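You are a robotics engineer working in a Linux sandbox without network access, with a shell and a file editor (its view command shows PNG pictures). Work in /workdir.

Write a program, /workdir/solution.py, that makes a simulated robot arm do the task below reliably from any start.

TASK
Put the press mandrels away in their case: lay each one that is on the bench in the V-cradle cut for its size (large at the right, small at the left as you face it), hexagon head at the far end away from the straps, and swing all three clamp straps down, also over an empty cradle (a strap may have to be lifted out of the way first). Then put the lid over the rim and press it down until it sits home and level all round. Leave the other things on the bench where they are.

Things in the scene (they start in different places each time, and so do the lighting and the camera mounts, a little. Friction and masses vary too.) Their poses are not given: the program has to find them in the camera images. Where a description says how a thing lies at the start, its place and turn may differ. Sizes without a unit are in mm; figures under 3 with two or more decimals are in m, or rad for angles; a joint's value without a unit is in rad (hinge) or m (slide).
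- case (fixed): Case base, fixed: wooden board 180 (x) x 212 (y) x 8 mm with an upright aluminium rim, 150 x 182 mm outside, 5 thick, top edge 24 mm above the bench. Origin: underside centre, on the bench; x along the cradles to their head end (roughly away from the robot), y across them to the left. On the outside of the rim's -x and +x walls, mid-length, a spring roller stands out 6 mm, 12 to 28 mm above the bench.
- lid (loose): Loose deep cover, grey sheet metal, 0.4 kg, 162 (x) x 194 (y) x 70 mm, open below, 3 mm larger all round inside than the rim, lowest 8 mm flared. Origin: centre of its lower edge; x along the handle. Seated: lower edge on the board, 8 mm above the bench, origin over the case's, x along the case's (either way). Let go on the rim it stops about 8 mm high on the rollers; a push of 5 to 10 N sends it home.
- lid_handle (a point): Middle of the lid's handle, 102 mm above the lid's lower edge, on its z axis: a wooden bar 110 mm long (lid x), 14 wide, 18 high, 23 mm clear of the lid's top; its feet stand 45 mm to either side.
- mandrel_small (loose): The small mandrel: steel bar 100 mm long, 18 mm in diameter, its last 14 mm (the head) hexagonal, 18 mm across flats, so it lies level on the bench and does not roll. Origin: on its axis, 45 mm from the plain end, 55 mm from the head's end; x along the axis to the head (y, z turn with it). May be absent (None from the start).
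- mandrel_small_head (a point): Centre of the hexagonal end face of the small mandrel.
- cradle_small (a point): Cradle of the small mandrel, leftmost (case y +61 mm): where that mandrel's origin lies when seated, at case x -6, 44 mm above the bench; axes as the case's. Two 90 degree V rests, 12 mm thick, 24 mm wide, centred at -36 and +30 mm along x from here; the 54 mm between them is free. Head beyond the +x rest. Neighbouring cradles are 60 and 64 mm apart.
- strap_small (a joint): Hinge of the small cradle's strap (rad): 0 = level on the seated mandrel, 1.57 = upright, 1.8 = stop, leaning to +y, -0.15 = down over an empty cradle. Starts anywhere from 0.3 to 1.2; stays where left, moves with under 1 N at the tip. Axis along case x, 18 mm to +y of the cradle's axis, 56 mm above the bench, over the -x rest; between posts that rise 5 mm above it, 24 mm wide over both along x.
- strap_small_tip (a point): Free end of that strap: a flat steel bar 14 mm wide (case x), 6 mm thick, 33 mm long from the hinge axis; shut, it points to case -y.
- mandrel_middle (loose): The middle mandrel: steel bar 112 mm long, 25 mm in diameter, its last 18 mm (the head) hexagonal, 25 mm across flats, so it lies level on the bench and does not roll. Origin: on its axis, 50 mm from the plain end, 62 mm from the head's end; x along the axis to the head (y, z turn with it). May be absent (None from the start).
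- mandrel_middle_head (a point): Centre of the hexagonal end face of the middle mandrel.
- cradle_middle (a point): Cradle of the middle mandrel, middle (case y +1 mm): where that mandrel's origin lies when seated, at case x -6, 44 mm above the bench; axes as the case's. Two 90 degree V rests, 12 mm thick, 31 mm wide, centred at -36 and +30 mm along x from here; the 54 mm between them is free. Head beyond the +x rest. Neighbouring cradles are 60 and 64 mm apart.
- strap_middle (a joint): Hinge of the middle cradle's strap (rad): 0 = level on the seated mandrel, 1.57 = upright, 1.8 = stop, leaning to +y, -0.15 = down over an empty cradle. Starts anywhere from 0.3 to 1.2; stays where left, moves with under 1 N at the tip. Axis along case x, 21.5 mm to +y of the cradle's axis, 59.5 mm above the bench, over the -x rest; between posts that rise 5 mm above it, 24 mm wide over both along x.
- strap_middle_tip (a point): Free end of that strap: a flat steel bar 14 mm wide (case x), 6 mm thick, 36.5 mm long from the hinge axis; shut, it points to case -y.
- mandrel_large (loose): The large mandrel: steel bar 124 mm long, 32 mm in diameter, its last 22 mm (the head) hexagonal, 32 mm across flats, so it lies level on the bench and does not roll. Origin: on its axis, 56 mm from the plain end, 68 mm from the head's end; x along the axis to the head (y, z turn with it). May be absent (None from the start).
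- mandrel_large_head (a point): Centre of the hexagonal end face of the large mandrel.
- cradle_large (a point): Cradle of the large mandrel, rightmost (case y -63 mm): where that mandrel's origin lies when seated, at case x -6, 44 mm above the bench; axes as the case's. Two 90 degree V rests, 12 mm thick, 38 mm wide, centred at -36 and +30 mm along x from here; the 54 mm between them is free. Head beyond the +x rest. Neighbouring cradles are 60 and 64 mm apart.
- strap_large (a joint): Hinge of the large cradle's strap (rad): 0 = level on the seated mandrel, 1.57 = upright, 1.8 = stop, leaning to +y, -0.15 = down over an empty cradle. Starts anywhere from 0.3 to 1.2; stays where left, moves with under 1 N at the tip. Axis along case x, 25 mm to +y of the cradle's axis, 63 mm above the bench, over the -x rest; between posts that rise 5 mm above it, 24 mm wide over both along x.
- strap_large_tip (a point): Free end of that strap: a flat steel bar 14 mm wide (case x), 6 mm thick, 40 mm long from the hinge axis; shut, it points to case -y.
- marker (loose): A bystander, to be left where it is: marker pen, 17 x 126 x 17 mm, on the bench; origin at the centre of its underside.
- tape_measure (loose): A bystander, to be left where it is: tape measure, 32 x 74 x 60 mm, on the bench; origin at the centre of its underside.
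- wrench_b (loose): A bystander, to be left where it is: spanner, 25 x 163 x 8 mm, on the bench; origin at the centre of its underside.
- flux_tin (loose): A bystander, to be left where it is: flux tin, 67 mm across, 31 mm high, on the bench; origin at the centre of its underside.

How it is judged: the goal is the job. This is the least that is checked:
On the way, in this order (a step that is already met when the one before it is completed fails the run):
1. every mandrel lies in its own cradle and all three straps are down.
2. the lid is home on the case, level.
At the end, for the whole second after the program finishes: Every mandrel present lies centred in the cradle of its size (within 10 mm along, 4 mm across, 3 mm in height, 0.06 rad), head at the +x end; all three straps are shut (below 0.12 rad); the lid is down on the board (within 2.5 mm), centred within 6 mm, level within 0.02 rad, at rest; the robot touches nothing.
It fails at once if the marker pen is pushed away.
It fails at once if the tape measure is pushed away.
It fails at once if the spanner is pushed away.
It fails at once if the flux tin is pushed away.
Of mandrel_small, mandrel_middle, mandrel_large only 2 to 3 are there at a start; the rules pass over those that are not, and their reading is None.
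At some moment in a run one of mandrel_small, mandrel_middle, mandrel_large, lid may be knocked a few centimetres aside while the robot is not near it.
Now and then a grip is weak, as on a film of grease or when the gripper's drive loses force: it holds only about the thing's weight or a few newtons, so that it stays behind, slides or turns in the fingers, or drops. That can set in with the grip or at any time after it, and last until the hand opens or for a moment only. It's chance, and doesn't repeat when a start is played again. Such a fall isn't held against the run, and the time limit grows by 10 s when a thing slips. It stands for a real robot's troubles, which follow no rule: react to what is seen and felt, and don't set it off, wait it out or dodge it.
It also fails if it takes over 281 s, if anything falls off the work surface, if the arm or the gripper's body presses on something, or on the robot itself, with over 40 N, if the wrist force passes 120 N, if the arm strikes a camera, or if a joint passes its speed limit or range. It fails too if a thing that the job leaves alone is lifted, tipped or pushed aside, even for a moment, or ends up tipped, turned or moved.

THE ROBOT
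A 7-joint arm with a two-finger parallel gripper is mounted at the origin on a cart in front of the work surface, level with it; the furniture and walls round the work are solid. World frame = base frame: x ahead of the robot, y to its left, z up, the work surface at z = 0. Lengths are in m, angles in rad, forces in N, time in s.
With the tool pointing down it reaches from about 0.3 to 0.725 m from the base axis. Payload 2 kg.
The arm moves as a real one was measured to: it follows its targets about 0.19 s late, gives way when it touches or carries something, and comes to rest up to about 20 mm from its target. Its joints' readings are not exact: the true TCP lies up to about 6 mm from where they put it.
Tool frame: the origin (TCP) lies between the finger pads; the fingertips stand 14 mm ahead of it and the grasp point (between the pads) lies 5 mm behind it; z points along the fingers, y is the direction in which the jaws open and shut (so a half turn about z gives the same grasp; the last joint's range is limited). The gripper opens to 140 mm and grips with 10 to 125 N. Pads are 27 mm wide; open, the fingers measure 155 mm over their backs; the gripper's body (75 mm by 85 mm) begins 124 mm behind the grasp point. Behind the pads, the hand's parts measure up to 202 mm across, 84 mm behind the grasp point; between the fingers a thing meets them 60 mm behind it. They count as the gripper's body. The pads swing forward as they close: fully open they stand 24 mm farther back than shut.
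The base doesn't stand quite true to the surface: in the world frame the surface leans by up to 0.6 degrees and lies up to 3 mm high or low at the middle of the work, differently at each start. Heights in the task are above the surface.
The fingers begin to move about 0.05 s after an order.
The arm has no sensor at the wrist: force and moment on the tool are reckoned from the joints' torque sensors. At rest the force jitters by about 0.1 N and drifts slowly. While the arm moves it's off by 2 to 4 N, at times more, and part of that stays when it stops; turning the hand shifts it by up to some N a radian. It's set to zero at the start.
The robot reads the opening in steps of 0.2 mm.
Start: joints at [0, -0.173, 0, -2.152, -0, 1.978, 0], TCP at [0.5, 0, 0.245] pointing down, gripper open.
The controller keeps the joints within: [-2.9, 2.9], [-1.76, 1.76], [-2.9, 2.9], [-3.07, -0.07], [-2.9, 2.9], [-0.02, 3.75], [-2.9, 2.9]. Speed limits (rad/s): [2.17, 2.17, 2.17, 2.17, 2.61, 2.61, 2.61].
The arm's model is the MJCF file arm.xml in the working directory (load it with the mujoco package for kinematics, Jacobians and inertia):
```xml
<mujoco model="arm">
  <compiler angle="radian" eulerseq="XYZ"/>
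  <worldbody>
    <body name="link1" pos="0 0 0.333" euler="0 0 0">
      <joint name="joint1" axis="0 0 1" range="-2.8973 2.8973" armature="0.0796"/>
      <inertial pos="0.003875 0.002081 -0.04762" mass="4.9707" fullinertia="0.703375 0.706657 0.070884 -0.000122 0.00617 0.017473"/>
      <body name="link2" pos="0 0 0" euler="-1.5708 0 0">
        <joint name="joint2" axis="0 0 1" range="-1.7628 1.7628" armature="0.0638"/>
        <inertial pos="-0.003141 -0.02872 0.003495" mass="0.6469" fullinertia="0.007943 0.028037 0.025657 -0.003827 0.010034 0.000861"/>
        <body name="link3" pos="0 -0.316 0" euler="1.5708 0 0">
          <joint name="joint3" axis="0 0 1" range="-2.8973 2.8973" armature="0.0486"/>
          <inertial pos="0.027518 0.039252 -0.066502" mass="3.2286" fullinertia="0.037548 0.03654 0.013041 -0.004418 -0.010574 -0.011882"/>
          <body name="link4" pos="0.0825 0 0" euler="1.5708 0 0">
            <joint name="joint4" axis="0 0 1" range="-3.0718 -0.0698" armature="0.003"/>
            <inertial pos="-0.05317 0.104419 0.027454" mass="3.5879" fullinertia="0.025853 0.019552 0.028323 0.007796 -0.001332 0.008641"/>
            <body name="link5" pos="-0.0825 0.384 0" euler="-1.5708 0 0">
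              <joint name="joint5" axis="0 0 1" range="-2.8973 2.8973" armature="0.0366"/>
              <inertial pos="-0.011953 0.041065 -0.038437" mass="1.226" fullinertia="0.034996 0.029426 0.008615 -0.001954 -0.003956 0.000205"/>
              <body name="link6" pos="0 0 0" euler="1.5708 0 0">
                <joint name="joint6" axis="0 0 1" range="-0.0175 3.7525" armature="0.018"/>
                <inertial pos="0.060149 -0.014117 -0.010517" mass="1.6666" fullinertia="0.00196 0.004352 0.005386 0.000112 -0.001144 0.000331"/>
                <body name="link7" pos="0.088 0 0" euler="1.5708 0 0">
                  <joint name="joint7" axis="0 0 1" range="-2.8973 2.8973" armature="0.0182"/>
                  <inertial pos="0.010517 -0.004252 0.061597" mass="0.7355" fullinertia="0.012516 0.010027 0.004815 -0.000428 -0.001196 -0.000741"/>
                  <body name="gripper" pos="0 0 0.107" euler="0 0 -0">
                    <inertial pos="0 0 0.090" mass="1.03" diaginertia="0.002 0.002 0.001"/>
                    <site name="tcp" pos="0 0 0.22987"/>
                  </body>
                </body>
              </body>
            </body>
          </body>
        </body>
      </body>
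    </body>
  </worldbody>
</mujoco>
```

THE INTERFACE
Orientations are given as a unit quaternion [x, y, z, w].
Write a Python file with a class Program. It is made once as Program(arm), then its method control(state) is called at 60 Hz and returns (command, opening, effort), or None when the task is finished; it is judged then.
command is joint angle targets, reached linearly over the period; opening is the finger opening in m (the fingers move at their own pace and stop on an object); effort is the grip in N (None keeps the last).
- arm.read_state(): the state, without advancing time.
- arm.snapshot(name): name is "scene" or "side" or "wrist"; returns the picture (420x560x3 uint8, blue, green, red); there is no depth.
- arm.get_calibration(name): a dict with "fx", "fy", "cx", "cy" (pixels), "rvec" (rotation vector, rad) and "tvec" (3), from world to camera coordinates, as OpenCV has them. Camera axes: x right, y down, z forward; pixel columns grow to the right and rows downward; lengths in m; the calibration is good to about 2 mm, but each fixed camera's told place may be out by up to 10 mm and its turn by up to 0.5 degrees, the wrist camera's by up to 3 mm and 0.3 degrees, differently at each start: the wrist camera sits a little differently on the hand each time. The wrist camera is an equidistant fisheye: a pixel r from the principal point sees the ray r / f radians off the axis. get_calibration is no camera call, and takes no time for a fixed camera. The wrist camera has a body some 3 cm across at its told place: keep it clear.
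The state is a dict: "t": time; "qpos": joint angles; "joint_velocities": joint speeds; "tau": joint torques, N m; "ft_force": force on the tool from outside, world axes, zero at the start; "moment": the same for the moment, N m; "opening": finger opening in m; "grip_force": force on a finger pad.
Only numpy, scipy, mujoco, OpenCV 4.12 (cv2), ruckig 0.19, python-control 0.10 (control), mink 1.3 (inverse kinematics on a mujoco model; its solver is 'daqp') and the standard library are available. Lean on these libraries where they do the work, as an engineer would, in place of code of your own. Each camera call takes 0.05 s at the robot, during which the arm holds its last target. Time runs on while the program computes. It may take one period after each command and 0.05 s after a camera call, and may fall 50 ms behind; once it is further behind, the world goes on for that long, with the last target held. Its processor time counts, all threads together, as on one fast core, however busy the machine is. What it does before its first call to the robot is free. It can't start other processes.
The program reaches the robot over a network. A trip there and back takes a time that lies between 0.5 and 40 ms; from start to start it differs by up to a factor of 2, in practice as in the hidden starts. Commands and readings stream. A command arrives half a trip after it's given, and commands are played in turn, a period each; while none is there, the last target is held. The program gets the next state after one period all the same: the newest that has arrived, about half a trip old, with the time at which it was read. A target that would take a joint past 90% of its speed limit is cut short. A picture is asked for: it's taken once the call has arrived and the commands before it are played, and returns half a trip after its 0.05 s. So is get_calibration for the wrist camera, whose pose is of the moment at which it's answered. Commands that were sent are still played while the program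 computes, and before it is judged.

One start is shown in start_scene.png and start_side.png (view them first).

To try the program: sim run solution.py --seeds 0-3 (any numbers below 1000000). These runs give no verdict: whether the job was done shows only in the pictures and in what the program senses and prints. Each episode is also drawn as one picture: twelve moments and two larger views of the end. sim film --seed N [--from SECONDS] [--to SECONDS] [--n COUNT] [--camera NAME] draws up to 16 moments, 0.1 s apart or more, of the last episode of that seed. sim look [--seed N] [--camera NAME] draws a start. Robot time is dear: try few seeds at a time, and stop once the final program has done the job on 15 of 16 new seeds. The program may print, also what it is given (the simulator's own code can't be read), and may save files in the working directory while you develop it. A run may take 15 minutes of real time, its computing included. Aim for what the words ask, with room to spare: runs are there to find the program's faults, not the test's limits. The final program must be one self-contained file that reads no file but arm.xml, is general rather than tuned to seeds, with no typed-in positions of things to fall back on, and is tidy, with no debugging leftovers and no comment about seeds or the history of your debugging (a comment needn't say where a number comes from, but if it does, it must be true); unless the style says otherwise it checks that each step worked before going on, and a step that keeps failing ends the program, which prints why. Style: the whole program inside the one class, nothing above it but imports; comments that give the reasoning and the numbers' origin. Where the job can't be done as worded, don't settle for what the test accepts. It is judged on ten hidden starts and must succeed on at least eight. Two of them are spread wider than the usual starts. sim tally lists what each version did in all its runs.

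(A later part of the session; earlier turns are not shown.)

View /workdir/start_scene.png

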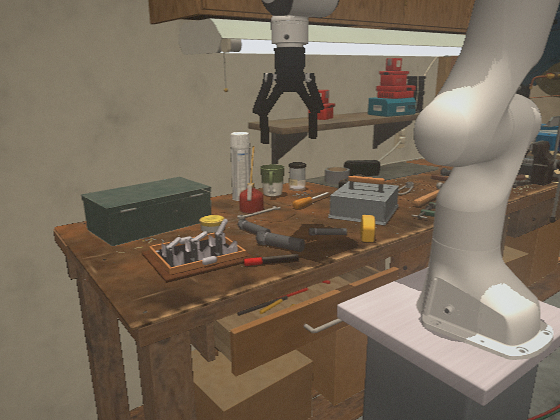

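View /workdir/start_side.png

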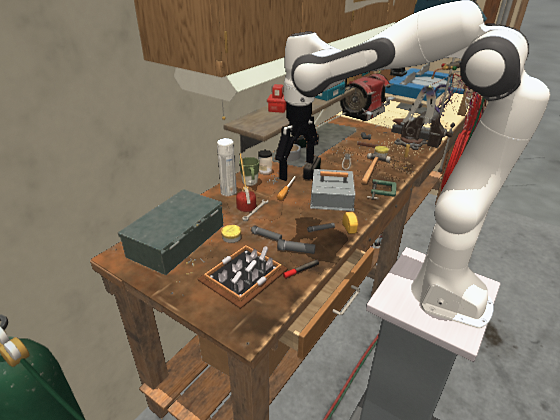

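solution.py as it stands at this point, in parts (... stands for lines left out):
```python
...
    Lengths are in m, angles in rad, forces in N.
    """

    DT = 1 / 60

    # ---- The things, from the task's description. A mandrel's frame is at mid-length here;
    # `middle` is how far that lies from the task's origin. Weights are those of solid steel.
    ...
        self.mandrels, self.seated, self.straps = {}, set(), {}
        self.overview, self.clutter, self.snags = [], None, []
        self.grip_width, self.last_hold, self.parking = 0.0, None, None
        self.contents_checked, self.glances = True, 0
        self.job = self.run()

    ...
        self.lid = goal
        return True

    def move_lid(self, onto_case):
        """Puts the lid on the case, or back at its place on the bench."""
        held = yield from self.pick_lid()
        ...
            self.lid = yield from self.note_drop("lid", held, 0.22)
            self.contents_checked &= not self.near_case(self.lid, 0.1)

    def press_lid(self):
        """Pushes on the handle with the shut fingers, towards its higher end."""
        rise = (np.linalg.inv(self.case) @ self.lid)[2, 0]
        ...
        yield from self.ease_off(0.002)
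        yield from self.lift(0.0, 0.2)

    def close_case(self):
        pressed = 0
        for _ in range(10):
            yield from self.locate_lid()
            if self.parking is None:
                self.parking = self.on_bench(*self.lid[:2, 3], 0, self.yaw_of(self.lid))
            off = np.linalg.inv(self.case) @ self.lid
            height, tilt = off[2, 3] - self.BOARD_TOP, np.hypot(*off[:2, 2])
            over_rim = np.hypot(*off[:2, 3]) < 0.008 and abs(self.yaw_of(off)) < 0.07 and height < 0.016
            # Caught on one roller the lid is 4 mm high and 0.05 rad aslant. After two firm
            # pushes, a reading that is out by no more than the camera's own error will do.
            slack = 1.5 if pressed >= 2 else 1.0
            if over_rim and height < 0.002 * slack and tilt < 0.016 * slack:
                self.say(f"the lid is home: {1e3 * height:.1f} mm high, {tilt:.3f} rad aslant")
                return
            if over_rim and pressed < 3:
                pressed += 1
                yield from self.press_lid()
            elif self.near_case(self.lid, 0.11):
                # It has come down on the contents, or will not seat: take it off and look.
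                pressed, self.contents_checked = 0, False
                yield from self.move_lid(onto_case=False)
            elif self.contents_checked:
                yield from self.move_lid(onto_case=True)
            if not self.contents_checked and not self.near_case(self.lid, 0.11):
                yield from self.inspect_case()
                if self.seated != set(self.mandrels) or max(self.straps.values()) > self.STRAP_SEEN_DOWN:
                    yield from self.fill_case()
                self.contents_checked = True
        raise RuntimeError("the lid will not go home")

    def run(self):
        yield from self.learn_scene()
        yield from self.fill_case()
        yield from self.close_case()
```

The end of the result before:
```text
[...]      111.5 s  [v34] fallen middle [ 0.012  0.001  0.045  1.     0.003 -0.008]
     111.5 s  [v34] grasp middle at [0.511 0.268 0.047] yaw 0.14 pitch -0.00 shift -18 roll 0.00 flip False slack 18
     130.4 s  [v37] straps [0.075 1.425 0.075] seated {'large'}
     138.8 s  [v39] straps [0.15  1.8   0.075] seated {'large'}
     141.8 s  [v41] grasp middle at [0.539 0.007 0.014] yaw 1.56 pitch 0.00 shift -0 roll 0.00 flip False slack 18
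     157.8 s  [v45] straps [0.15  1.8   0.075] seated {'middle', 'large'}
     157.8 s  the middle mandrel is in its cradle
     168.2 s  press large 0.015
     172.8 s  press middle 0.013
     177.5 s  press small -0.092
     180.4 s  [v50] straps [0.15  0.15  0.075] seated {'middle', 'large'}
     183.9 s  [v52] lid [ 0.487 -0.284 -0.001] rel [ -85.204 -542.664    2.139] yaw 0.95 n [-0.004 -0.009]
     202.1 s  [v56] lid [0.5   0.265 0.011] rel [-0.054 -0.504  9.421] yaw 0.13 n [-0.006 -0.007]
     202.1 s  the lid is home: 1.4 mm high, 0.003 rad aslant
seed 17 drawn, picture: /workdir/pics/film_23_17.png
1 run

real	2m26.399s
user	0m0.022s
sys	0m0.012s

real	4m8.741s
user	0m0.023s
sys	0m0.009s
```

```bash
cd /workdir; python - <<'EOF'
s=open('solution.py').read()
def between(a,b,new):
    global s
    i=s.index(a); j=s.index(b,i) if b else len(s); s=s[:i]+new+s[j:]
def rep(a,b):
    global s
    assert s.count(a)==1,(a,s.count(a))
    s=s.replace(a,b)
between("    def move_lid(","    def press_lid(",'''    def contents_in_order(self, view):
        return (all(self.lies_home([view], name) for name in self.mandrels)
                and all(self.read_strap([view], name) < self.STRAP_SEEN_DOWN for name in self.MANDRELS))

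    def move_lid(self, onto_case):
        """Puts the lid on the case or back at its place. Returns True if it was pushed onto the case."""
        held = yield from self.pick_lid()
        if held is None:
            return False
        # A lid that lay aslant on the case must rise further before its low edge is clear.
        clear = self.hand[2] + 0.1 + 0.08 * np.hypot(*self.lid[:2, 2]) - max(self.lid[2, 3], 0) / 2
        holding = not (yield from self.lift(self.LID_WEIGHT, clear))
        if holding and onto_case and self.alarms < 2:
            # Something may have been knocked while the hand was away. From beside the case the
            # camera sees past the lid's edge. After two alarms the close inspection alone counts.
            beside = self.case @ self.frame((-0.03, -0.245, 0.01))
            beside[0, 3] = min(beside[0, 3], self.CABINET[0] - self.WRIST_RADIUS)
            view = yield from self.carry_lid(held, beside)
            holding = view is not None
            if holding and not self.contents_in_order(view):
                self.say("something in the case seems to have moved: putting the lid back")
                self.alarms, self.contents_checked, onto_case = self.alarms + 1, False, False
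        # The push is twice the 10 N that the rollers may need.
        goal, push = (self.case @ self.frame((0, 0, self.BOARD_TOP)), 20) if onto_case else (self.parking, 2)
        if holding and (yield from self.lower_lid(held, goal, push)):
            return onto_case
        self.lid = yield from self.note_drop("lid", held, 0.22)
        # Falling from higher than the seats, its edge may have struck a mandrel.
        if self.near_case(self.lid, 0.1) and self.lid[2, 3] > self.SEAT_Z:
            self.contents_checked = False
        return False

''')
between("    def close_case(","    def run(",'''    def close_case(self):
        pushes = 0
        for _ in range(10):
            yield from self.locate_lid()
            if self.parking is None:
                self.parking = self.on_bench(*self.lid[:2, 3], 0, self.yaw_of(self.lid))
            off = np.linalg.inv(self.case) @ self.lid
            height, tilt = off[2, 3] - self.BOARD_TOP, np.hypot(*off[:2, 2])
            over_rim = np.hypot(*off[:2, 3]) < 0.008 and abs(self.yaw_of(off)) < 0.07 and height < 0.016
            # Taking a fallen lid off to check under it needs some 55 s, which may not be left.
            may_stay = over_rim and (self.contents_checked or self.state["t"] > self.TIME_LIMIT - 70)
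            # Caught on one roller the lid is 4 mm high and 0.05 rad aslant. After three firm
            # pushes, a reading that is out by no more than the camera's own error will do.
            slack = 1.5 if pushes >= 3 else 1.0
            if may_stay and pushes and height < 0.002 * slack and tilt < 0.016 * slack:
                self.say(f"the lid is home: {1e3 * height:.1f} mm high, {tilt:.3f} rad aslant")
                return
            if may_stay and pushes < 4:
                pushes += 1
                yield from self.press_lid()
            elif self.near_case(self.lid, 0.11):
                # It has come down on the contents, or will not seat: take it off and look.
                pushes, self.contents_checked = 0, False
                yield from self.move_lid(onto_case=False)
            elif self.contents_checked:
                pushes = int((yield from self.move_lid(onto_case=True)))
            if not self.contents_checked and not self.near_case(self.lid, 0.11):
                yield from self.inspect_case()
                if self.seated != set(self.mandrels) or max(self.straps.values()) > self.STRAP_SEEN_DOWN:
                    yield from self.fill_case()
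                self.contents_checked = True
        raise RuntimeError("the lid will not go home")

''')
rep("self.contents_checked, self.glances = True, 0","self.contents_checked, self.alarms = True, 0")
rep("    DT = 1 / 60\n","    DT, TIME_LIMIT = 1 / 60, 281\n")
open('solution.py','w').write(s)
EOF
sed -n 1,330p solution.py
```

```bash
cd /workdir; sed -n 330,790p solution.py
```

```bash
cd /workdir; sed -n '790,$p' solution.py; awk 'length>120{print FILENAME": "FNR": "length}' solution.py
```

```text
from collections import deque
from itertools import product
from types import SimpleNamespace

import cv2
import mink
import mujoco
import numpy as np
import ruckig
from scipy.optimize import least_squares
from scipy.spatial import KDTree


class Program:
    """Stows the mandrels, shuts the straps and seats the lid.

    The job is a generator that yields once per control period. All seeing is done with the
    wrist camera, by fitting the outlines of the known shapes to its pictures. Poses of things
    are 4x4 matrices; a pose of the hand is (x, y, z, yaw, tilt about x, tilt about y).
    Lengths are in m, angles in rad, forces in N.
    """

    DT, TIME_LIMIT = 1 / 60, 281

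    # ---- The things, from the task's description. A mandrel's frame is at mid-length here;
    # `middle` is how far that lies from the task's origin. Weights are those of solid steel.
    MANDRELS = {
        "small": SimpleNamespace(radius=0.009, length=0.100, head=0.014, middle=0.005,
                                 cradle_y=0.061, rest_width=0.024, weight=2.0),
        "middle": SimpleNamespace(radius=0.0125, length=0.112, head=0.018, middle=0.006,
                                  cradle_y=0.001, rest_width=0.031, weight=4.3),
        "large": SimpleNamespace(radius=0.016, length=0.124, head=0.022, middle=0.006,
                                 cradle_y=-0.063, rest_width=0.038, weight=7.8),
    }
    SEAT_X, SEAT_Z = -0.006, 0.044
    REST_X = (-0.042, 0.024)            # the straps are over the first
    RIM_INSIDE, RIM_TOP, BOARD_TOP = (0.070, 0.086), 0.024, 0.008
    FLOOR_TOP = 0.009                   # the dark lining on the board
    LID_HALF, LID_TOP, HANDLE_Z, LID_WEIGHT = (0.081, 0.097), 0.070, 0.102, 3.9
    LID_FLARE = 0.0035
    HANDLE_WIDTH = STRAP_WIDTH = 0.014
    STRAP_OPEN = 1.68                   # between upright and the stop
    STRAP_SEEN_DOWN = 0.35              # from above, shut straps read up to 0.23; touch is finer
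    STRAP_CLEAR = 1.48                  # from here up the tip is 2 mm or more off a mandrel's way down

    # ---- The hand, from the task's description.
    TIP, PAD_HALF, FINGER, WIDE = 0.014, 0.0135, 0.0075, 0.140
    GRIP = 70.0                         # at which the opening reads about 5 mm under the true width
    LAST_JOINT = 2.81                   # its range of 2.9, less room for tracking errors

    # ---- The arm, fitted to logged free motion: an impedance on the joints plus one on the
    # flange, Coulomb friction, a steady sag, and some 6 periods of dead time.
    JOINT_K = np.array([40., 30, 50, 25, 35, 25, 10])
    JOINT_D = np.array([4., 6, 5, 5, 3, 2, 1])
    FLANGE_K, FLANGE_D = np.repeat([400., 15], 3), np.repeat([37., 2], 3)
    FRICTION = np.array([1.0, 1.15, 0.7, 0.92, 0.7, 0.72, 0.5])
    BIAS, SAG, DEAD_TIME = np.array([-0.3, -0.1, 0.4, -0.3, 0, -0.32, 0]), 3.2, 6

    # ---- The room. A cabinet and its lamp hang over the bench beyond x = 0.62, at y < 0.17 and
    # z > 0.48 (triangulated with the fixed cameras, rounded to the safe side). The wrist ends
    # 0.42 behind the TCP and is about 45 mm in radius, to which 15 mm are added.
    CABINET, WRIST_BACK, WRIST_RADIUS = (0.62, 0.17, 0.465), 0.42, 0.06
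    BENCH = (0.29, 0.73, -0.52, 0.52)   # the part within reach: x from, to, y from, to
    REACH, EASY_REACH = 0.78, 0.72      # the elbow is straight at 0.79 at the travel height
    TRAVEL_Z = 0.14                     # fingertips clear the lid's handle and upright straps

    # ---- Colour, as log(red / blue), which shadows hardly change. Over some forty lightings
    # steel, lid and lining stayed below 0.22, and nearly all of the wood above 0.42.
    GREY, WOOD = 0.30, 0.42
    CELL = 0.0025                       # pixel size of the plan views

    def __init__(self, arm):
        self.arm = arm
        self.model = mujoco.MjModel.from_xml_path("arm.xml")
        self.data = mujoco.MjData(self.model)
        self.ik = mink.Configuration(self.model)
        self.ik_tool = mink.FrameTask("tcp", "site", position_cost=1.0, orientation_cost=0.3)
        self.ik_elbow = mink.PostureTask(self.model, cost=[0, 0, 1.0, 0, 0, 0, 0])
        self.ik_elbow.set_target(np.zeros(7))
        self.otg = ruckig.Ruckig(6, self.DT)
        self.path, self.path_out = ruckig.InputParameter(6), ruckig.OutputParameter(6)
        self.path.synchronization = ruckig.Synchronization.Phase

        self.state = arm.read_state()
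        self.lens = arm.get_calibration("wrist")
        self.joint_offset = np.zeros(7)
        q = np.array(self.state["qpos"])
        told = self.frame(np.ravel(self.lens["tvec"]), np.ravel(self.lens["rvec"]))
        self.mount = np.linalg.inv(told @ self.fk(q))

        self.refs = deque([q] * (self.DEAD_TIME + 1), maxlen=self.DEAD_TIME + 1)
        self.sent = deque([q] * self.DEAD_TIME, maxlen=self.DEAD_TIME)
        self.forces = deque([np.zeros(3)], maxlen=5)
        self.bias, self.friction = self.BIAS.copy(), self.FRICTION.copy()
        self.heading, self.last_speed = np.zeros(7), np.zeros(7)
        self.load, self.touching = 0.0, False
        self.opening, self.effort = self.WIDE, 40.0
        self.restart_path()

        self.case, self.lid = np.eye(4), None
        self.mandrels, self.seated, self.straps = {}, set(), {}
        self.overview, self.clutter, self.snags = [], None, []
        self.grip_width, self.last_hold, self.parking = 0.0, None, None
        self.contents_checked, self.alarms = True, 0
        self.job = self.run()

    def control(self, state):
        self.state = state
        self.forces.append(np.array(state["ft_force"]))
        try:
            next(self.job)
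        except StopIteration:
            return None
        except RuntimeError as why:
            self.say(f"giving up: {why}")
            return None
        return self.servo(), self.opening, self.effort

    def say(self, text):
        print(f"{self.state['t']:6.1f} s  {text}")

    # ================================================================== geometry

    @staticmethod
    def frame(position=(0, 0, 0), rotvec=(0, 0, 0)):
        pose = np.eye(4)
        pose[:3, :3] = cv2.Rodrigues(np.array(rotvec, float))[0]
        pose[:3, 3] = position
        return pose

    @staticmethod
    def apply(pose, points):
        return np.asarray(points) @ pose[:3, :3].T + pose[:3, 3]

    @staticmethod
    def wrap(angle, period=2 * np.pi):
        return (angle + period / 2) % period - period / 2

    @staticmethod
    def yaw_of(pose):
        return np.arctan2(pose[1, 0], pose[0, 0])

    @staticmethod
    def box(xs, ys, zs):
        return np.array(list(product(xs, ys, zs)), float)

    def bench_z(self, x, y):
        """Height of the bench, which is the plane that the case stands on."""
        normal, origin = self.case[:3, 2], self.case[:3, 3]
        return origin[2] - (normal[0] * (x - origin[0]) + normal[1] * (y - origin[1])) / normal[2]

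    def on_bench(self, x, y, height, yaw):
        pose = self.case @ self.frame(rotvec=(0, 0, yaw - self.yaw_of(self.case)))
        pose[:3, 3] = x, y, self.bench_z(x, y) + height
        return pose

    def seat(self, name):
        m = self.MANDRELS[name]
        return self.case @ self.frame((self.SEAT_X + m.middle, m.cradle_y, self.SEAT_Z))

    def hinge(self, name):
        """A strap's hinge in the case's frame, and its length; both grow with the radius."""
        m = self.MANDRELS[name]
        axis = (self.REST_X[0], m.cradle_y + m.radius + 0.009, self.SEAT_Z + m.radius + 0.003)
        return np.array(axis), m.radius + 0.024

    def strap_frame(self, name, angle):
        """The strap lies along this frame's -y."""
        return self.case @ self.frame(self.hinge(name)[0], (-angle, 0, 0))

    def tip_reach(self, opening):
        """Fingertips ahead of the TCP: the pads swing back on a 0.1 m link as they open."""
        return self.TIP - 0.1 + np.sqrt(0.1 ** 2 - (opening / 2 - 0.0045) ** 2)

    def fk(self, q, offset=None):
        self.data.qpos[:] = q + (self.joint_offset if offset is None else offset)
        mujoco.mj_kinematics(self.model, self.data)
        pose = np.eye(4)
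        pose[:3, :3], pose[:3, 3] = self.data.site_xmat[0].reshape(3, 3), self.data.site_xpos[0]
        return pose

    def tool(self):
        return self.fk(self.state["qpos"])

    def hand_matrix(self, hand):
        return (self.frame(hand[:3], (hand[4], hand[5], 0)) @ self.frame(rotvec=(0, 0, hand[3]))
                @ np.diag([1.0, -1, -1, 1]))

    def hand_pose(self, tool):
        """Inverse of hand_matrix, with the yaw on the turn that the last joint can make."""
        axis = np.cross([0, 0, -1.0], tool[:3, 2])
        tilt = axis / np.sinc(np.arccos(np.clip(-tool[2, 2], -1, 1)) / np.pi)
        yaw = self.yaw_of(self.frame(rotvec=-tilt) @ tool)
        bearing = np.arctan2(tool[1, 3], tool[0, 3])
        return np.r_[tool[:3, 3], bearing + self.wrap(yaw - bearing), tilt[:2]]

    def hand_at(self, pose, point=(0, 0, 0), turn=0.0):
        """The hand pointing down a thing's z axis, TCP at `point` of the thing's frame."""
        return self.hand_pose(pose @ self.frame(point, (0, 0, turn)) @ np.diag([1.0, -1, -1, 1]))

    def inverse(self, hand, q, steps):
        """Joint readings that put the hand at a pose, starting from `q`, with the elbow upright."""
        self.ik.update(q + self.joint_offset)
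        self.ik_tool.set_target(mink.SE3.from_matrix(self.hand_matrix(hand)))
        for _ in range(steps):
            step = mink.solve_ik(self.ik, [self.ik_tool, self.ik_elbow], 1.0, "daqp", 1e-9, limits=[])
            self.ik.integrate_inplace(step, 1.0)
        return self.ik.q - self.joint_offset

    def can_turn_to(self, hand):
        bearing = np.arctan2(hand[1], hand[0])
        pointing_down = np.array([bearing, 0.2, 0, -2.2, 0, 2.4, bearing - hand[3]])
        return abs(self.inverse(hand, pointing_down, 8)[6]) < self.LAST_JOINT

    def overreach(self, hand):
        """How far the wrist would be inside the margin kept to the cabinet."""
        wrist = self.apply(self.hand_matrix(hand), (0, 0, -self.WRIST_BACK))
        beside = max(0.0, wrist[1] - self.CABINET[1])
        if beside > self.WRIST_RADIUS or wrist[2] < self.CABINET[2]:
            return 0.0
        return max(0.0, wrist[0] + np.sqrt(self.WRIST_RADIUS ** 2 - beside ** 2) - self.CABINET[0])

    def above(self, hand, z):
        """The hand raised to height z, leaning back as far as the cabinet demands."""
        raised = np.r_[hand[:2], z, hand[3:]]
        raised[5] -= self.overreach(raised) / self.WRIST_BACK
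        return raised

    # ================================================================== motion

    def restart_path(self):
        self.hand = self.hand_pose(self.fk(self.refs[-1]))
        self.path.current_position = self.hand.tolist()
        self.path.current_velocity = self.path.current_acceleration = [0.0] * 6

    def servo(self):
        """Joint targets that make the soft, sticky arm follow `self.hand`.

        The target leads the reference by the deflection that yields the torque needed for
        damping, inertia, load and friction. Bias and friction are learnt while a joint slides
        slowly. In contact nothing is learnt or corrected, so that the arm stays compliant.
        """
        self.refs.append(self.inverse(self.hand, self.refs[-1], 2))
        ref = self.refs[-1]
        ref_speed = (ref - self.refs[-2]) / self.DT
        ref_accel = (ref - 2 * self.refs[-2] + self.refs[-3]) / self.DT ** 2

        self.data.qpos[:] = ref
        mujoco.mj_forward(self.model, self.data)
        jac = np.zeros((6, 7))
        mujoco.mj_jacBody(self.model, self.data, jac[:3], jac[3:], self.model.body("gripper").id)
        stiffness = np.diag(self.JOINT_K) + jac.T * self.FLANGE_K @ jac
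        damping = np.diag(self.JOINT_D) + jac.T * self.FLANGE_D @ jac
        weight = jac[2] * (self.SAG + self.load)

        def inertia(accel):
            torque = np.zeros(7)
            mujoco.mj_mulM(self.model, self.data, torque, accel)
            return torque

        q, speed = np.array(self.state["qpos"]), np.array(self.state["joint_velocities"])
        error = self.refs[0] - q
        # `heading` is the side of the friction band that each joint is driven to. It follows
        # the reference's direction, and crosses over when a stuck joint has overshot.
        self.heading += ref_speed * self.DT / 5e-4
        if not self.touching:
            miss = error - np.clip(error, -3e-4, 3e-4)
            self.heading += np.clip(4000 * miss, -10, 10) * self.DT
            sliding = np.abs(speed) > 0.004
            surplus = (stiffness @ (self.sent[0] - q) - damping @ speed - weight - self.bias
                       - inertia((speed - self.last_speed) / self.DT) - self.friction * np.sign(speed))
            # At speed the uncertain dead time swamps this estimate, so it counts for less.
            surplus *= sliding / (1 + (stiffness @ speed / 6) ** 2)
            stuck = ~sliding & (self.heading * np.sign(miss) >= 1)
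            self.bias += 0.07 * surplus + stuck * 1.5 * np.diag(stiffness) * miss * self.DT
            self.friction = np.clip(self.friction + 0.02 * surplus * np.sign(speed),
                                    0.5 * self.FRICTION, 1.5 * self.FRICTION)
        self.heading = np.clip(self.heading, -1, 1)
        self.last_speed = speed

        torque = (damping @ ref_speed + inertia(ref_accel) + weight + self.bias
                  + 0.93 * self.friction * self.heading)
        target = ref + np.linalg.solve(stiffness, torque) + 0.3 * error
        self.sent.append(np.clip(target, *(self.model.jnt_range + (0.01, -0.01)).T))
        return self.sent[-1]

    def wait(self, seconds):
        for _ in range(round(seconds / self.DT)):
            yield

    def move(self, goal, speed=0.3, blend=0.0, until=None):
        """Straight line to `goal`. Returns early within `blend` of it, so that the next move
        rounds the corner. Brakes and returns True as soon as `until()` holds."""
        self.path.control_interface = ruckig.ControlInterface.Position
        self.path.target_position = list(goal)
        self.path.max_velocity = [speed] * 3 + [1.3, 0.6, 0.6]
        self.path.max_acceleration = [0.8] * 3 + [3.5, 1.5, 1.5]
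        self.path.max_jerk = [5.0] * 3 + [20.0, 8.0, 8.0]
        stopped = False
        while True:
            if until and not stopped and until():
                stopped = True
                self.path.control_interface = ruckig.ControlInterface.Velocity
            result = self.otg.update(self.path, self.path_out)
            self.path_out.pass_to_input(self.path)
            self.hand = np.array(self.path_out.new_position)
            yield
            near = not stopped and np.linalg.norm(self.hand[:3] - goal[:3]) < blend
            if result != ruckig.Result.Working or near:
                return stopped

    def travel(self, goal, until=None):
        """Up to a safe height, then across to `goal`, which must be at such a height."""
        if not 0.27 < np.hypot(*goal[:2]) < self.REACH:
            raise RuntimeError(f"({goal[0]:.2f}, {goal[1]:.2f}) is out of reach")
        if self.hand[2] < self.TRAVEL_Z - 0.01:
            if (yield from self.move(self.above(self.hand, self.TRAVEL_Z), blend=0.012, until=until)):
                return True
        # Between two safe poses the wrist could still cut the cabinet's corner.
        line = [self.hand + s * (goal - self.hand) for s in np.linspace(0.05, 0.95, 19)]
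        worst = max(line, key=self.overreach)
        if self.overreach(worst) > 0.003:
            via = worst - [self.overreach(worst), 0, 0, 0, 0, 0]
            if (yield from self.move(via, blend=0.02, until=until)):
                return True
        return (yield from self.move(goal, until=until))

    def settle(self, tolerance=0.001):
        yield from self.wait(0.15)
        for _ in range(90):
```

```text
        for _ in range(90):
            near = np.linalg.norm(self.tool()[:3, 3] - self.hand[:3]) < tolerance
            if near and np.abs(self.state["joint_velocities"]).max() < 0.006:
                return
            yield

    def force(self):
        return np.mean(self.forces, axis=0)

    def feel(self, goal, limit, speed=0.02, until=None):
        """Move compliantly until the force against the hand has grown by `limit`; says if so."""
        back = -self.hand_matrix(self.hand)[:3, 2]
        free = self.force()
        self.touching = True
        return (yield from self.move(goal, speed, until=lambda: (
            (self.force() - free) @ back > limit or (until is not None and until()))))

    def ease_off(self, gap):
        """Take the pressure off a contact and stand `gap` above where it was met."""
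        yield from self.wait(0.1)
        goal = self.hand.copy()
        goal[2] = self.tool()[2, 3] + gap
        yield from self.move(goal, 0.05)
        yield from self.wait(0.15)

    def fingers(self, opening, effort=None, speed=0.25):
        """Set the opening and wait until the fingers have come to rest."""
        self.effort = effort or self.effort
        start = self.state["opening"]
        for self.opening in np.linspace(start, opening, int(abs(opening - start) / speed / self.DT) + 2)[1:]:
            yield
        seen = deque(maxlen=12)
        for _ in range(150):
            seen.append(self.state["opening"])
            if abs(seen[-1] - opening) < 0.001 or (len(seen) == seen.maxlen and np.ptp(seen) < 3e-4):
                return
            yield

    # ================================================================== pictures

    def look(self):
        yield from self.settle(0.01)
        before = np.array(self.state["qpos"])
        picture = self.arm.snapshot("wrist")
        view = self.make_view(picture, (before + self.arm.read_state()["qpos"]) / 2, self.state["opening"])
        yield
        return view

    def look_with(self, hand):
        """A picture from as near to a pose of the hand as is comfortable: within easy reach,
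        short of the tall things at the back of the bench, and off the last joint's stops."""
        x, y = np.clip(hand[0], 0.34, 0.62), hand[1]
        x, y = np.multiply((x, y), min(1, self.EASY_REACH / np.hypot(x, y)))
        bearing, limit = np.arctan2(y, x), self.LAST_JOINT - 0.1
        yaw = bearing + np.clip(self.wrap(hand[3] - bearing), -limit, limit)
        self.opening = self.WIDE
        yield from self.travel(self.above(np.r_[x, y, hand[2], yaw, hand[4:]], hand[2]))
        return (yield from self.look())

    def look_from(self, pose, yaw, offsets, z=TRAVEL_Z):
        """Pictures with the camera at each of `offsets` from a thing, in axes turned by `yaw`."""
        turned, views = self.frame(pose[:3, 3], (0, 0, yaw)), []
        for dx, dy in offsets:
            x, y, _ = self.apply(turned, (dx - self.mount[0, 3], dy + self.mount[1, 3], 0))
            views.append((yield from self.look_with([x, y, z, yaw, 0, 0])))
        return views

    def make_view(self, picture, q, opening):
        """Channels: warmth, log brightness, red minus blue, brightness, greenness."""
        blue, green, red = cv2.split(picture.astype(np.float32) + 4)
        bright = (blue + green + red) / 3
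        maps = cv2.merge([np.log(red / blue), np.log(bright), red - blue, bright, np.log(green / red)])
        return SimpleNamespace(maps=maps, q=q, clear=self.clear_of_hand(opening, picture.shape[:2]))

    def clear_of_hand(self, opening, shape):
        """Mask of the pixels that the gripper does not hide, from a few convex blocks that
        were matched to its outline in the pictures."""
        half, tip = opening / 2, self.tip_reach(opening)
        pad = self.box((-0.0135, 0.0135), (half, half + self.FINGER), (tip, tip - 0.07))
        elbow = self.box((-0.0135, 0.0135), (half + 0.004, half + 0.034), (tip - 0.074, tip - 0.096))
        knuckle = self.box((-0.019, 0.019), (half + 0.002, half + 0.016), (tip - 0.076, tip - 0.09))
        root = self.box((-0.019, 0.019), (0.008, 0.022), (-0.165, -0.18))
        shoulder = self.box((-0.0135, 0.0135), (0.03, 0.068), (-0.15, -0.19))
        body = self.box((-0.038, 0.038), (0, 0.045), (-0.164, -0.2))
        blocks = [pad, np.r_[pad[1::2], elbow], np.r_[knuckle, root], np.r_[elbow, shoulder], body]
        hidden = np.zeros(shape, np.uint8)
        for block, side in product(blocks, (1, -1)):
            filled = ((block[:, None] + block[None]) / 2).reshape(-1, 3) * (1, side, 1)
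            pixels = self.project(np.linalg.inv(self.mount), filled)
            cv2.fillConvexPoly(hidden, cv2.convexHull(np.int32(pixels)), 1)
        hidden[[0, -1]] = hidden[:, [0, -1]] = 1
        return np.float32(1 - cv2.dilate(hidden, np.ones((7, 7), np.uint8)))

    def camera(self, view):
        return self.fk(view.q) @ self.mount

    def project(self, to_camera, points):
        p = self.apply(to_camera, points)
        off_axis = np.hypot(p[..., 0], p[..., 1]) + 1e-12
        scale = (np.arctan2(off_axis, p[..., 2]) / off_axis)[..., None]
        return p[..., :2] * scale * (self.lens["fx"], self.lens["fy"]) + (self.lens["cx"], self.lens["cy"])

    @staticmethod
    def sample(view, pixels):
        """The channels at a 2-D array of pixels, and whether each pixel can be seen."""
        pixels = np.float32(pixels)
        return (cv2.remap(view.maps, pixels, None, cv2.INTER_LINEAR),
                cv2.remap(view.clear, pixels, None, cv2.INTER_LINEAR) > 0.99)

    def sample_points(self, view, pose, points):
        return self.sample(view, self.project(np.linalg.inv(self.camera(view)) @ pose, points))

    def plan_grid(self, area, height):
        x, y = np.meshgrid(np.arange(area[0], area[1], self.CELL),
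                           np.arange(area[2], area[3], self.CELL), indexing="ij")
        return np.dstack([x, y, self.bench_z(x, y) + height])

    def plan_view(self, views, grid, feature):
        """A feature of the channels on a plane, averaged over the views that see each cell."""
        total, count = 0.0, 0.0
        for view in views:
            maps, seen = self.sample_points(view, np.eye(4), grid)
            total, count = total + feature(maps) * seen, count + seen
        return np.float32(total / np.maximum(count, 1))

    def greyness(self, maps):
        """+1 on steel, lid and lining, -1 on wood."""
        return np.clip((self.GREY - maps[..., 0]) / 0.08, -1, 1)

    def best_rectangles(self, plan, grid, half, margin, yaws, count=1):
        """Where a plan view is high inside a rectangle and low round it: (score, x, y, yaw)."""
        size = int((np.hypot(*half) + margin) / self.CELL) + 1
        x, y = np.mgrid[-size:size + 1, -size:size + 1] * self.CELL
        scores = []
        for yaw in yaws:
            outside = np.maximum(np.abs(x * np.cos(yaw) + y * np.sin(yaw)) - half[0],
                                 np.abs(y * np.cos(yaw) - x * np.sin(yaw)) - half[1])
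            inner, outer = (outside < 0) & (outside > -0.03), (outside > 0) & (outside < margin)
            kernel = np.float32(inner / inner.sum() - outer / outer.sum()) / 2
            scores.append(cv2.filter2D(plan, -1, kernel, borderType=cv2.BORDER_CONSTANT))
        best, which, found = np.max(scores, axis=0), np.argmax(scores, axis=0), []
        for _ in range(count):
            cell = np.unravel_index(best.argmax(), best.shape)
            found.append((best[cell], *grid[cell][:2], yaws[which[cell]]))
            best[np.linalg.norm(grid - grid[cell], axis=2) < 0.025] = -np.inf
        return found

    # ================================================================== outline fitting

    @staticmethod
    def silhouette(corners, eye, count=90):
        """Points along the outline of a convex body seen from `eye`, and the tangents there."""
        rays = corners - eye
        axis = rays.mean(axis=0) / np.linalg.norm(rays.mean(axis=0))
        across = np.linalg.svd(axis[None])[2][1:]
        flat = rays @ across.T / (rays @ axis)[:, None]
        hull = cv2.convexHull(np.float32(flat), returnPoints=False).ravel()
        hull = np.r_[hull, hull[0]]
        run = np.r_[0, np.cumsum(np.linalg.norm(np.diff(flat[hull], axis=0), axis=1))]
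        at = np.interp((np.arange(count) + 0.5) / count * run[-1], run, np.arange(len(hull)))
        side = at.astype(int)
        chord = corners[hull[side + 1]] - corners[hull[side]]
        return (corners[hull[side]] + chord * (at - side)[:, None],
                chord / np.linalg.norm(chord, axis=1, keepdims=True))

    def mandrel_outline(self, name):
        m = self.MANDRELS[name]
        angle = np.linspace(0, 2 * np.pi, 24, endpoint=False)
        corners = np.array([(x, m.radius * np.cos(a), m.radius * np.sin(a))
                            for x in (-m.length / 2, m.length / 2) for a in angle])

        def outline(eye):
            # The hexagon's width depends on how it is turned, so its sides are left out.
            points, tangents = self.silhouette(corners, eye)
            keep = np.abs(points[:, 0] - (m.length - m.head) / 2) > m.head / 2 - 0.0005
            return points[keep], tangents[keep]

        return outline

    def lid_outline(self, eye):
        x, y = self.LID_HALF
        wide_x, wide_y = x + self.LID_FLARE, y + self.LID_FLARE
        corners = np.r_[self.box((-x, x), (-y, y), [self.LID_TOP]),
                        self.box((-wide_x, wide_x), (-wide_y, wide_y), [0])]
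        return self.silhouette(corners, eye, 140)

    def lining_outline(self, eye):
        """The lining ends at the foot of a wall whose inner face is seen, else at its top."""
        points, tangents = [], []
        for axis, side in product((0, 1), (-1, 1)):
            wall = np.zeros((32, 3))
            wall[:, axis] = side * self.RIM_INSIDE[axis]
            wall[:, 1 - axis] = np.linspace(-0.9, 0.9, 32) * self.RIM_INSIDE[1 - axis]
            wall[:, 2] = self.FLOOR_TOP if side * eye[axis] < self.RIM_INSIDE[axis] else self.RIM_TOP
            points.append(wall)
            tangents.append(np.tile(np.eye(3)[1 - axis], (32, 1)))
        return np.vstack(points), np.vstack(tangents)

    def profiles(self, view, pose, outline, offsets):
        """Samples the picture across an outline, at `offsets` pixels outward."""
        to_camera = np.linalg.inv(self.camera(view)) @ pose
        points, tangents = outline(np.linalg.inv(to_camera)[:3, 3])
        pixels = self.project(to_camera, points)
        normals = (self.project(to_camera, points + 1e-3 * tangents) - pixels)[:, ::-1] * (1, -1)
        normals /= np.linalg.norm(normals, axis=1, keepdims=True) + 1e-12
        normals *= np.sign(np.sum(normals * (pixels - pixels.mean(axis=0)), axis=1, keepdims=True))
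        maps, seen = self.sample(view, pixels[:, None] + normals[:, None] * np.array(offsets)[:, None])
        return points, pixels, normals, maps, seen

    def find_edges(self, view, pose, outline, reach, grey_on_grey=False):
        """Looks up to `reach` pixels to either side of an outline for the true edge: a step
        from grey to wood or, if allowed, a step in brightness between two greys."""
        offsets = np.arange(-reach - 3, reach + 3.25, 0.5)
        points, pixels, normals, maps, seen = self.profiles(view, pose, outline, offsets)
        inner, outer, at = maps[:, 3:-9], maps[:, 9:-3], offsets[6:-6]
        usable = seen[:, 3:-9] & seen[:, 9:-3] & (inner[..., 0] < self.GREY)
        to_wood = outer[..., 0] > self.WOOD
        strength = to_wood * (1 + 0.2 * (outer[..., 0] - inner[..., 0]))
        if grey_on_grey:
            step = np.abs(outer[..., 1] - inner[..., 1])
            strength = np.where(to_wood, 0.8 * strength, np.tanh(3 * step) * (step > 0.1))
        strength = strength * usable * np.exp(-0.5 * (at / reach) ** 2)
        rows, peak = np.arange(len(points)), strength.argmax(axis=1)
        # The centroid of the slope of a linear channel places the edge without a bias
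        # towards the darker side.
        linear = np.where(to_wood[rows, peak, None], maps[..., 2], maps[..., 3])
        window = peak[:, None] + np.arange(2, 10)
        slope = np.diff(linear, axis=1)[rows[:, None], window] ** 2 + 1e-9
        shift = np.sum(slope * (offsets[window] + 0.25), axis=1) / slope.sum(axis=1)
        visible = seen[:, len(offsets) // 2 - 3] & seen[:, len(offsets) // 2 + 3]
        found = visible & (strength[rows, peak] > 0)
        return SimpleNamespace(points=points[found], normals=normals[found], visible=visible.sum(),
                               total=len(points), pixels=(pixels + normals * shift[:, None])[found])

    def find_ring(self, view, pose, name, reach):
        """Like find_edges, for the near side of a mandrel's bright ring."""
        radius = self.MANDRELS[name].radius

        def arc(eye):
            a = np.arctan2(eye[2], eye[1]) + np.linspace(-0.8, 0.8, 14)
            return (np.c_[np.full(14, self.ring_place(name)), radius * np.cos(a), radius * np.sin(a)],
                    np.c_[np.zeros(14), -np.sin(a), np.cos(a)])

        offsets = np.arange(-reach - 3, reach + 3.25, 0.5)
        points, pixels, normals, maps, seen = self.profiles(view, pose, arc, offsets)
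        ridge = maps[:, 6:-6, 1] - np.maximum(maps[:, :-12, 1], maps[:, 12:, 1])
        weight = np.maximum(ridge - ridge.max(axis=1, keepdims=True) / 2, 0) + 1e-9
        shift = weight @ offsets[6:-6] / weight.sum(axis=1)
        visible = seen.all(axis=1)
        found = visible & (ridge.max(axis=1) > 0.1)
        return SimpleNamespace(points=points[found], normals=normals[found], visible=visible.sum(),
                               total=len(points), pixels=(pixels + normals * shift[:, None])[found])

    def edge_errors(self, to_camera, edges):
        return np.sum((self.project(to_camera, edges.points) - edges.pixels) * edges.normals, axis=1)

    @staticmethod
    def solve(errors, x, scale):
        """Least squares with a Cauchy loss on the pixel errors and a plain unit prior on x."""
        def residuals(x):
            pixels = errors(x)
            return np.r_[np.sign(pixels) * scale * np.sqrt(np.log1p((pixels / scale) ** 2)), x]

        return least_squares(residuals, x, max_nfev=12, ftol=1e-3).x

    def fit(self, views, guess, outline, sigma, reaches=(10, 5, 3), mandrel=None):
        """The pose that matches an outline to the views, held to `guess` within `sigma` (along,
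        then about, its own axes), and the share of the visible outline that agrees with it.
        For a named mandrel, its ring and its edges against other greys count too."""
        cameras = [np.linalg.inv(self.camera(view)) for view in views]
        sigma, x = np.array(sigma), np.zeros(6)

        def pose(x):
            return guess @ self.frame(*np.split(x * sigma, 2))

        def errors(x):
            at = pose(x)
            return np.concatenate([self.edge_errors(c @ at, e) for c, e in zip(cameras * 2, edges)])

        for reach in reaches:
            edges = [self.find_edges(view, pose(x), outline, reach, bool(mandrel)) for view in views]
            edges += [self.find_ring(view, pose(x), mandrel, reach) for view in views if mandrel]
            x = self.solve(errors, x, reach / 4)
        visible = max(sum(e.visible for e in edges), 0.2 * sum(e.total for e in edges))
        return pose(x), np.sum(np.abs(errors(x)) < 1.3) / visible

    # ================================================================== finding the things

    def find_case(self, views):
        grid = self.plan_grid(self.BENCH, self.FLOOR_TOP)
        plan = self.plan_view(views, grid, self.greyness)
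        fits = []
        for score, x, y, yaw in self.best_rectangles(plan, grid, self.RIM_INSIDE, 0.015,
                                                     np.arange(-0.75, 0.76, 0.075), 4):
            nearest = min(views, key=lambda view: abs(self.camera(view)[1, 3] - y))
            pose, quality = self.fit([nearest], self.on_bench(x, y, 0, yaw), self.lining_outline,
                                     (0.02, 0.02, 0.004, 0.01, 0.01, 0.1))
            # Bright rests on a dark lining tell the case from the evenly grey lid.
            rests, gaps = (self.sample_points(nearest, pose, self.box([x], (0.061, 0.001, -0.063), [z])[None])[0]
                           for x, z in ((self.REST_X[1], 0.034), (-0.009, self.FLOOR_TOP)))
            fits.append((pose, score * quality * (np.median(rests[..., 1] - gaps[..., 1]) > 0.3)))
        pose, merit = max(fits, key=lambda fit: fit[1])
        return pose if merit > 0.3 else None

    def calibrate(self, views):
        """Fits the case's pose together with the errors of the camera mount and the joints.

        The priors follow the task's error bounds; the wrist joints' are wider because fits
        showed offsets of 10 to 40 mrad there. Joint 1's offset only turns the whole world.
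        """
        sigma = np.r_[0.02, 0.02, 0.004, 0.007, 0.007, 0.1, [0.002] * 3, [0.003] * 3,
                      1e-6, 0.004, 0.004, 0.004, 0.012, 0.01, 0.03]
        level = self.frame((*self.case[:2, 3], 0), (0, 0, self.yaw_of(self.case)))
        told, x = self.mount, np.zeros(len(sigma))

        def unpack(x):
            v = x * sigma
            return level @ self.frame(v[:3], v[3:6]), told @ self.frame(v[6:9], v[9:12]), v[12:]

        def errors(x):
            case, mount, offset = unpack(x)
            return np.concatenate([self.edge_errors(np.linalg.inv(self.fk(view.q, offset) @ mount) @ case, e)
                                   for view, e in zip(views, edges)])

        for reach in (16, 8, 3):
            edges = [self.find_edges(view, self.case, self.lining_outline, reach) for view in views]
            x = self.solve(errors, x, reach / 4)
            self.case, self.mount, self.joint_offset = unpack(x)
        self.restart_path()
        return np.sum(np.abs(errors(x)) < 1.0) / sum(e.visible for e in edges)

    def read_strap(self, views, name):
        """The angle at which the greatest length of the strap's outline shows: the strap is
        brighter than the lining, the posts and the mandrels, and greyer than wood."""
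        length = self.hinge(name)[1]
        corners = np.r_[self.box((-0.007, 0.007), (0.003, 0.005 - length), (-0.003, 0.003)),
                        self.box((-0.003, 0.003), [-length], (-0.003, 0.003))]
        angles = np.arange(-0.15, 1.81, 0.075)
        scores = np.zeros(len(angles))
        for (i, angle), view in product(enumerate(angles), views):
            points, pixels, _, maps, seen = self.profiles(
                view, self.strap_frame(name, angle), lambda eye: self.silhouette(corners, eye, 48), (-1.7, 1.7))
            inner, outer = maps[:, 0], maps[:, 1]
            free = seen.all(axis=1) & (points[:, 1] < -0.007)
            edge = np.where(outer[:, 0] > self.WOOD, 1, np.tanh(3 * (inner[:, 1] - outer[:, 1])))
            bright = (inner[:, 0] < self.GREY) & (inner[:, 3] > 0.6 * self.strap_brightness(view))
            spacing = np.linalg.norm(np.diff(pixels, axis=0), axis=1).mean()
            scores[i] += spacing * np.sum(np.where(bright, edge - 0.2, -1.5)[free])
        return angles[scores.argmax()]

    def strap_brightness(self, view):
        """What a strap in the shade looks like: about three times the lining's darker parts."""
        grid = self.box(np.linspace(-0.06, 0.06, 13), np.linspace(-0.075, 0.075, 16), [self.FLOOR_TOP])
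        maps, _ = self.sample_points(view, self.case, grid[None])
        return min(3 * np.percentile(maps[0, :, 3], 20), 170)

    def ring_place(self, name):
        """Each mandrel has a bright ring, which the pictures put 3 mm short of the head."""
        m = self.MANDRELS[name]
        return m.length / 2 - m.head - 0.003

    def scan_for_ring(self, views, name, pose, low, high):
        """The clearest thin bright line round a mandrel's axis between two places on it: its
        place, and its contrast in log brightness (0.3 to 0.6 for the real ring)."""
        radius, along, contrasts = self.MANDRELS[name].radius, np.arange(low - 0.003, high + 0.003, 0.0005), []
        for view in views:
            eye = self.apply(np.linalg.inv(pose), self.camera(view)[:3, 3])
            around = np.arctan2(eye[2], eye[1]) + np.linspace(-0.6, 0.6, 7)
            arc = np.c_[np.zeros(7), radius * np.cos(around), radius * np.sin(around)]
            maps, seen = self.sample_points(view, pose, arc + along[:, None, None] * (1, 0, 0))
            ridge = maps[6:-6, :, 1] - np.maximum(maps[:-12, :, 1], maps[12:, :, 1])
            usable = seen[:-12] & seen[12:] & (maps[6:-6, :, 0] < self.GREY)
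            contrasts.append(np.median(np.maximum(ridge, 0) * usable, axis=1))
        # The views may disagree by a mm or two while the height is uncertain.
        contrasts = np.array(contrasts)
        mean = np.mean(0.8 * cv2.dilate(contrasts, np.ones((1, 7), np.uint8)) + 0.2 * contrasts, axis=0)
        return along[6:-6][mean.argmax()], mean.max()

    def fit_mandrel(self, views, name, guess, sigma, slide=0.008):
        """Slides a guess along its axis onto the ring, then fits it. No ring, no quality."""
        place = self.ring_place(name)
        ring, contrast = self.scan_for_ring(views, name, guess, place - slide, place + slide)
        if contrast < 0.1:
            return guess, 0.0
        return self.fit(views, guess @ self.frame((ring - place, 0, 0)), self.mandrel_outline(name),
                        sigma, (4, 3), name)

    def find_mandrels(self, views, area):
        """The mandrels that lie on the wood in an area. Each bar goes to the size that fits best."""
        fits, found = [], {}
        for name, m in self.MANDRELS.items():
            grid = self.plan_grid(area, m.radius)
            plan = self.plan_view(views, grid, self.greyness)
            for score, x, y, yaw in self.best_rectangles(plan, grid, (m.length / 2, m.radius), 0.008,
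                                                         np.arange(0, np.pi, np.pi / 24), 4):
                if score > 0.4:
                    sigma = (0.02, 0.02, 0.003, 1e-6, 0.03, 0.2)
                    rough, _ = self.fit(views, self.on_bench(x, y, m.radius, yaw), self.mandrel_outline(name), sigma)
                    fits += [(name, *self.fit_mandrel(views, name, rough @ self.frame(rotvec=(0, 0, turn)), sigma))
                             for turn in (0, np.pi)]
        for name, pose, quality in sorted(fits, key=lambda fit: -fit[2]):
            taken = any(np.linalg.norm(pose[:2, 3] - other[:2, 3]) < 0.018 for other in found.values())
            if quality > 0.62 and name not in found and not taken:
                found[name] = pose
        return found

    def side_support(self, views, name, guesses):
        """For many guesses (x, y, z, yaw, pitch) at once: how well both long sides show as edges."""
        m = self.MANDRELS[name]
        centre, yaw, pitch = guesses[:, :3], guesses[:, 3], guesses[:, 4]
        axis = np.c_[np.cos(yaw) * np.cos(pitch), np.sin(yaw) * np.cos(pitch), -np.sin(pitch)]
        line = centre[:, None] + axis[:, None] * np.linspace(-0.36, 0.36, 10)[:, None] * m.length
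        steps = np.outer((-1, 1), (m.radius - 0.0017, m.radius + 0.0017)).ravel()
        support = 0.0
        for view in views:
            across = np.cross(axis, centre - self.camera(view)[:3, 3])
            across /= np.linalg.norm(across, axis=1, keepdims=True)
            points = line[:, None] + (across[:, None] * steps[:, None])[:, :, None]
            maps, seen = self.sample_points(view, np.eye(4), points.reshape(len(guesses), -1, 3))
            maps, seen = maps.reshape(-1, 2, 2, 10, 5), seen.reshape(-1, 2, 2, 10)
            inner, outer = maps[:, :, 0], maps[:, :, 1]
            edge = np.where(outer[..., 0] > self.WOOD, 1, np.tanh(4 * np.abs(inner[..., 1] - outer[..., 1])))
            # Unlike the clutter in the case, a mandrel is grey and even from end to end.
            uneven = np.minimum(np.abs(np.diff(inner[..., 1], axis=2)), 0.3).mean(axis=2)
            sides = np.mean(np.where(inner[..., 0] < self.GREY, edge, -0.5) * seen.all(axis=2), axis=2) - 1.5 * uneven
            support = support + (sides.min(axis=1) + sides.mean(axis=1)) / 2
        return support / len(views)

    def find_fallen(self, views, name, near):
        """A mandrel lying anyhow, as on the rests of the case, where colour does not set it off.

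        Scattered guesses climb to where both sides show in all the views. The ring then gives
        the place along the axis, and the full outline decides.
        """
        random = np.random.default_rng(0)
        middle = np.r_[near[:2, 3], self.bench_z(*near[:2, 3]) + 0.045, 0, 0]
        guesses = middle + random.uniform(-1, 1, (60000, 5)) * (0.12, 0.12, 0.035, np.pi / 2, 0.45)
        for other in self.seated:
            local = self.apply(np.linalg.inv(self.seat(other)), guesses[:, :3])
            parallel = np.abs(self.wrap(guesses[:, 3] - self.yaw_of(self.case), np.pi)) < 0.2
            guesses = guesses[~(parallel & (np.abs(local[:, 1]) < 0.012) & (np.abs(local[:, 0]) < 0.06))]
        scores = np.concatenate([self.side_support(views, name, part) for part in np.array_split(guesses, 20)])
        best = guesses[np.argsort(-scores)[:150]]
        for scale in np.geomspace(1, 0.2, 10):
            tries = best[:, None] + random.normal(size=(150, 24, 5)) * scale * (0.004, 0.004, 0.012, 0.05, 0.2)
            tries[:, 0] = best
            scores = self.side_support(views, name, tries.reshape(-1, 5)).reshape(150, 24)
            best, scores = tries[np.arange(150), scores.argmax(axis=1)], scores.max(axis=1)

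        fits = []
        for _ in range(6):
            guess = best[scores.argmax()]
            scores[np.linalg.norm((best - guess) / (0.015, 0.015, 0.015, 0.15, 0.2), axis=1) < 1] = -np.inf
            line = self.frame(guess[:3], (0, 0, guess[3])) @ self.frame(rotvec=(0, guess[4], 0))
            fits += [self.fit_mandrel(views, name, line @ self.frame(rotvec=(0, 0, turn)),
                                      (0.005, 0.005, 0.008, 1e-6, 0.1, 0.05), slide=0.04) for turn in (0, np.pi)]
        fits = [fit for fit in fits if all(np.linalg.norm(fit[0][:3, 3] - self.seat(other)[:3, 3]) > 0.015
                                           for other in self.seated)]
        pose, quality = max(fits, key=lambda fit: fit[1], default=(None, 0))
        return pose if quality > 0.55 else None
```

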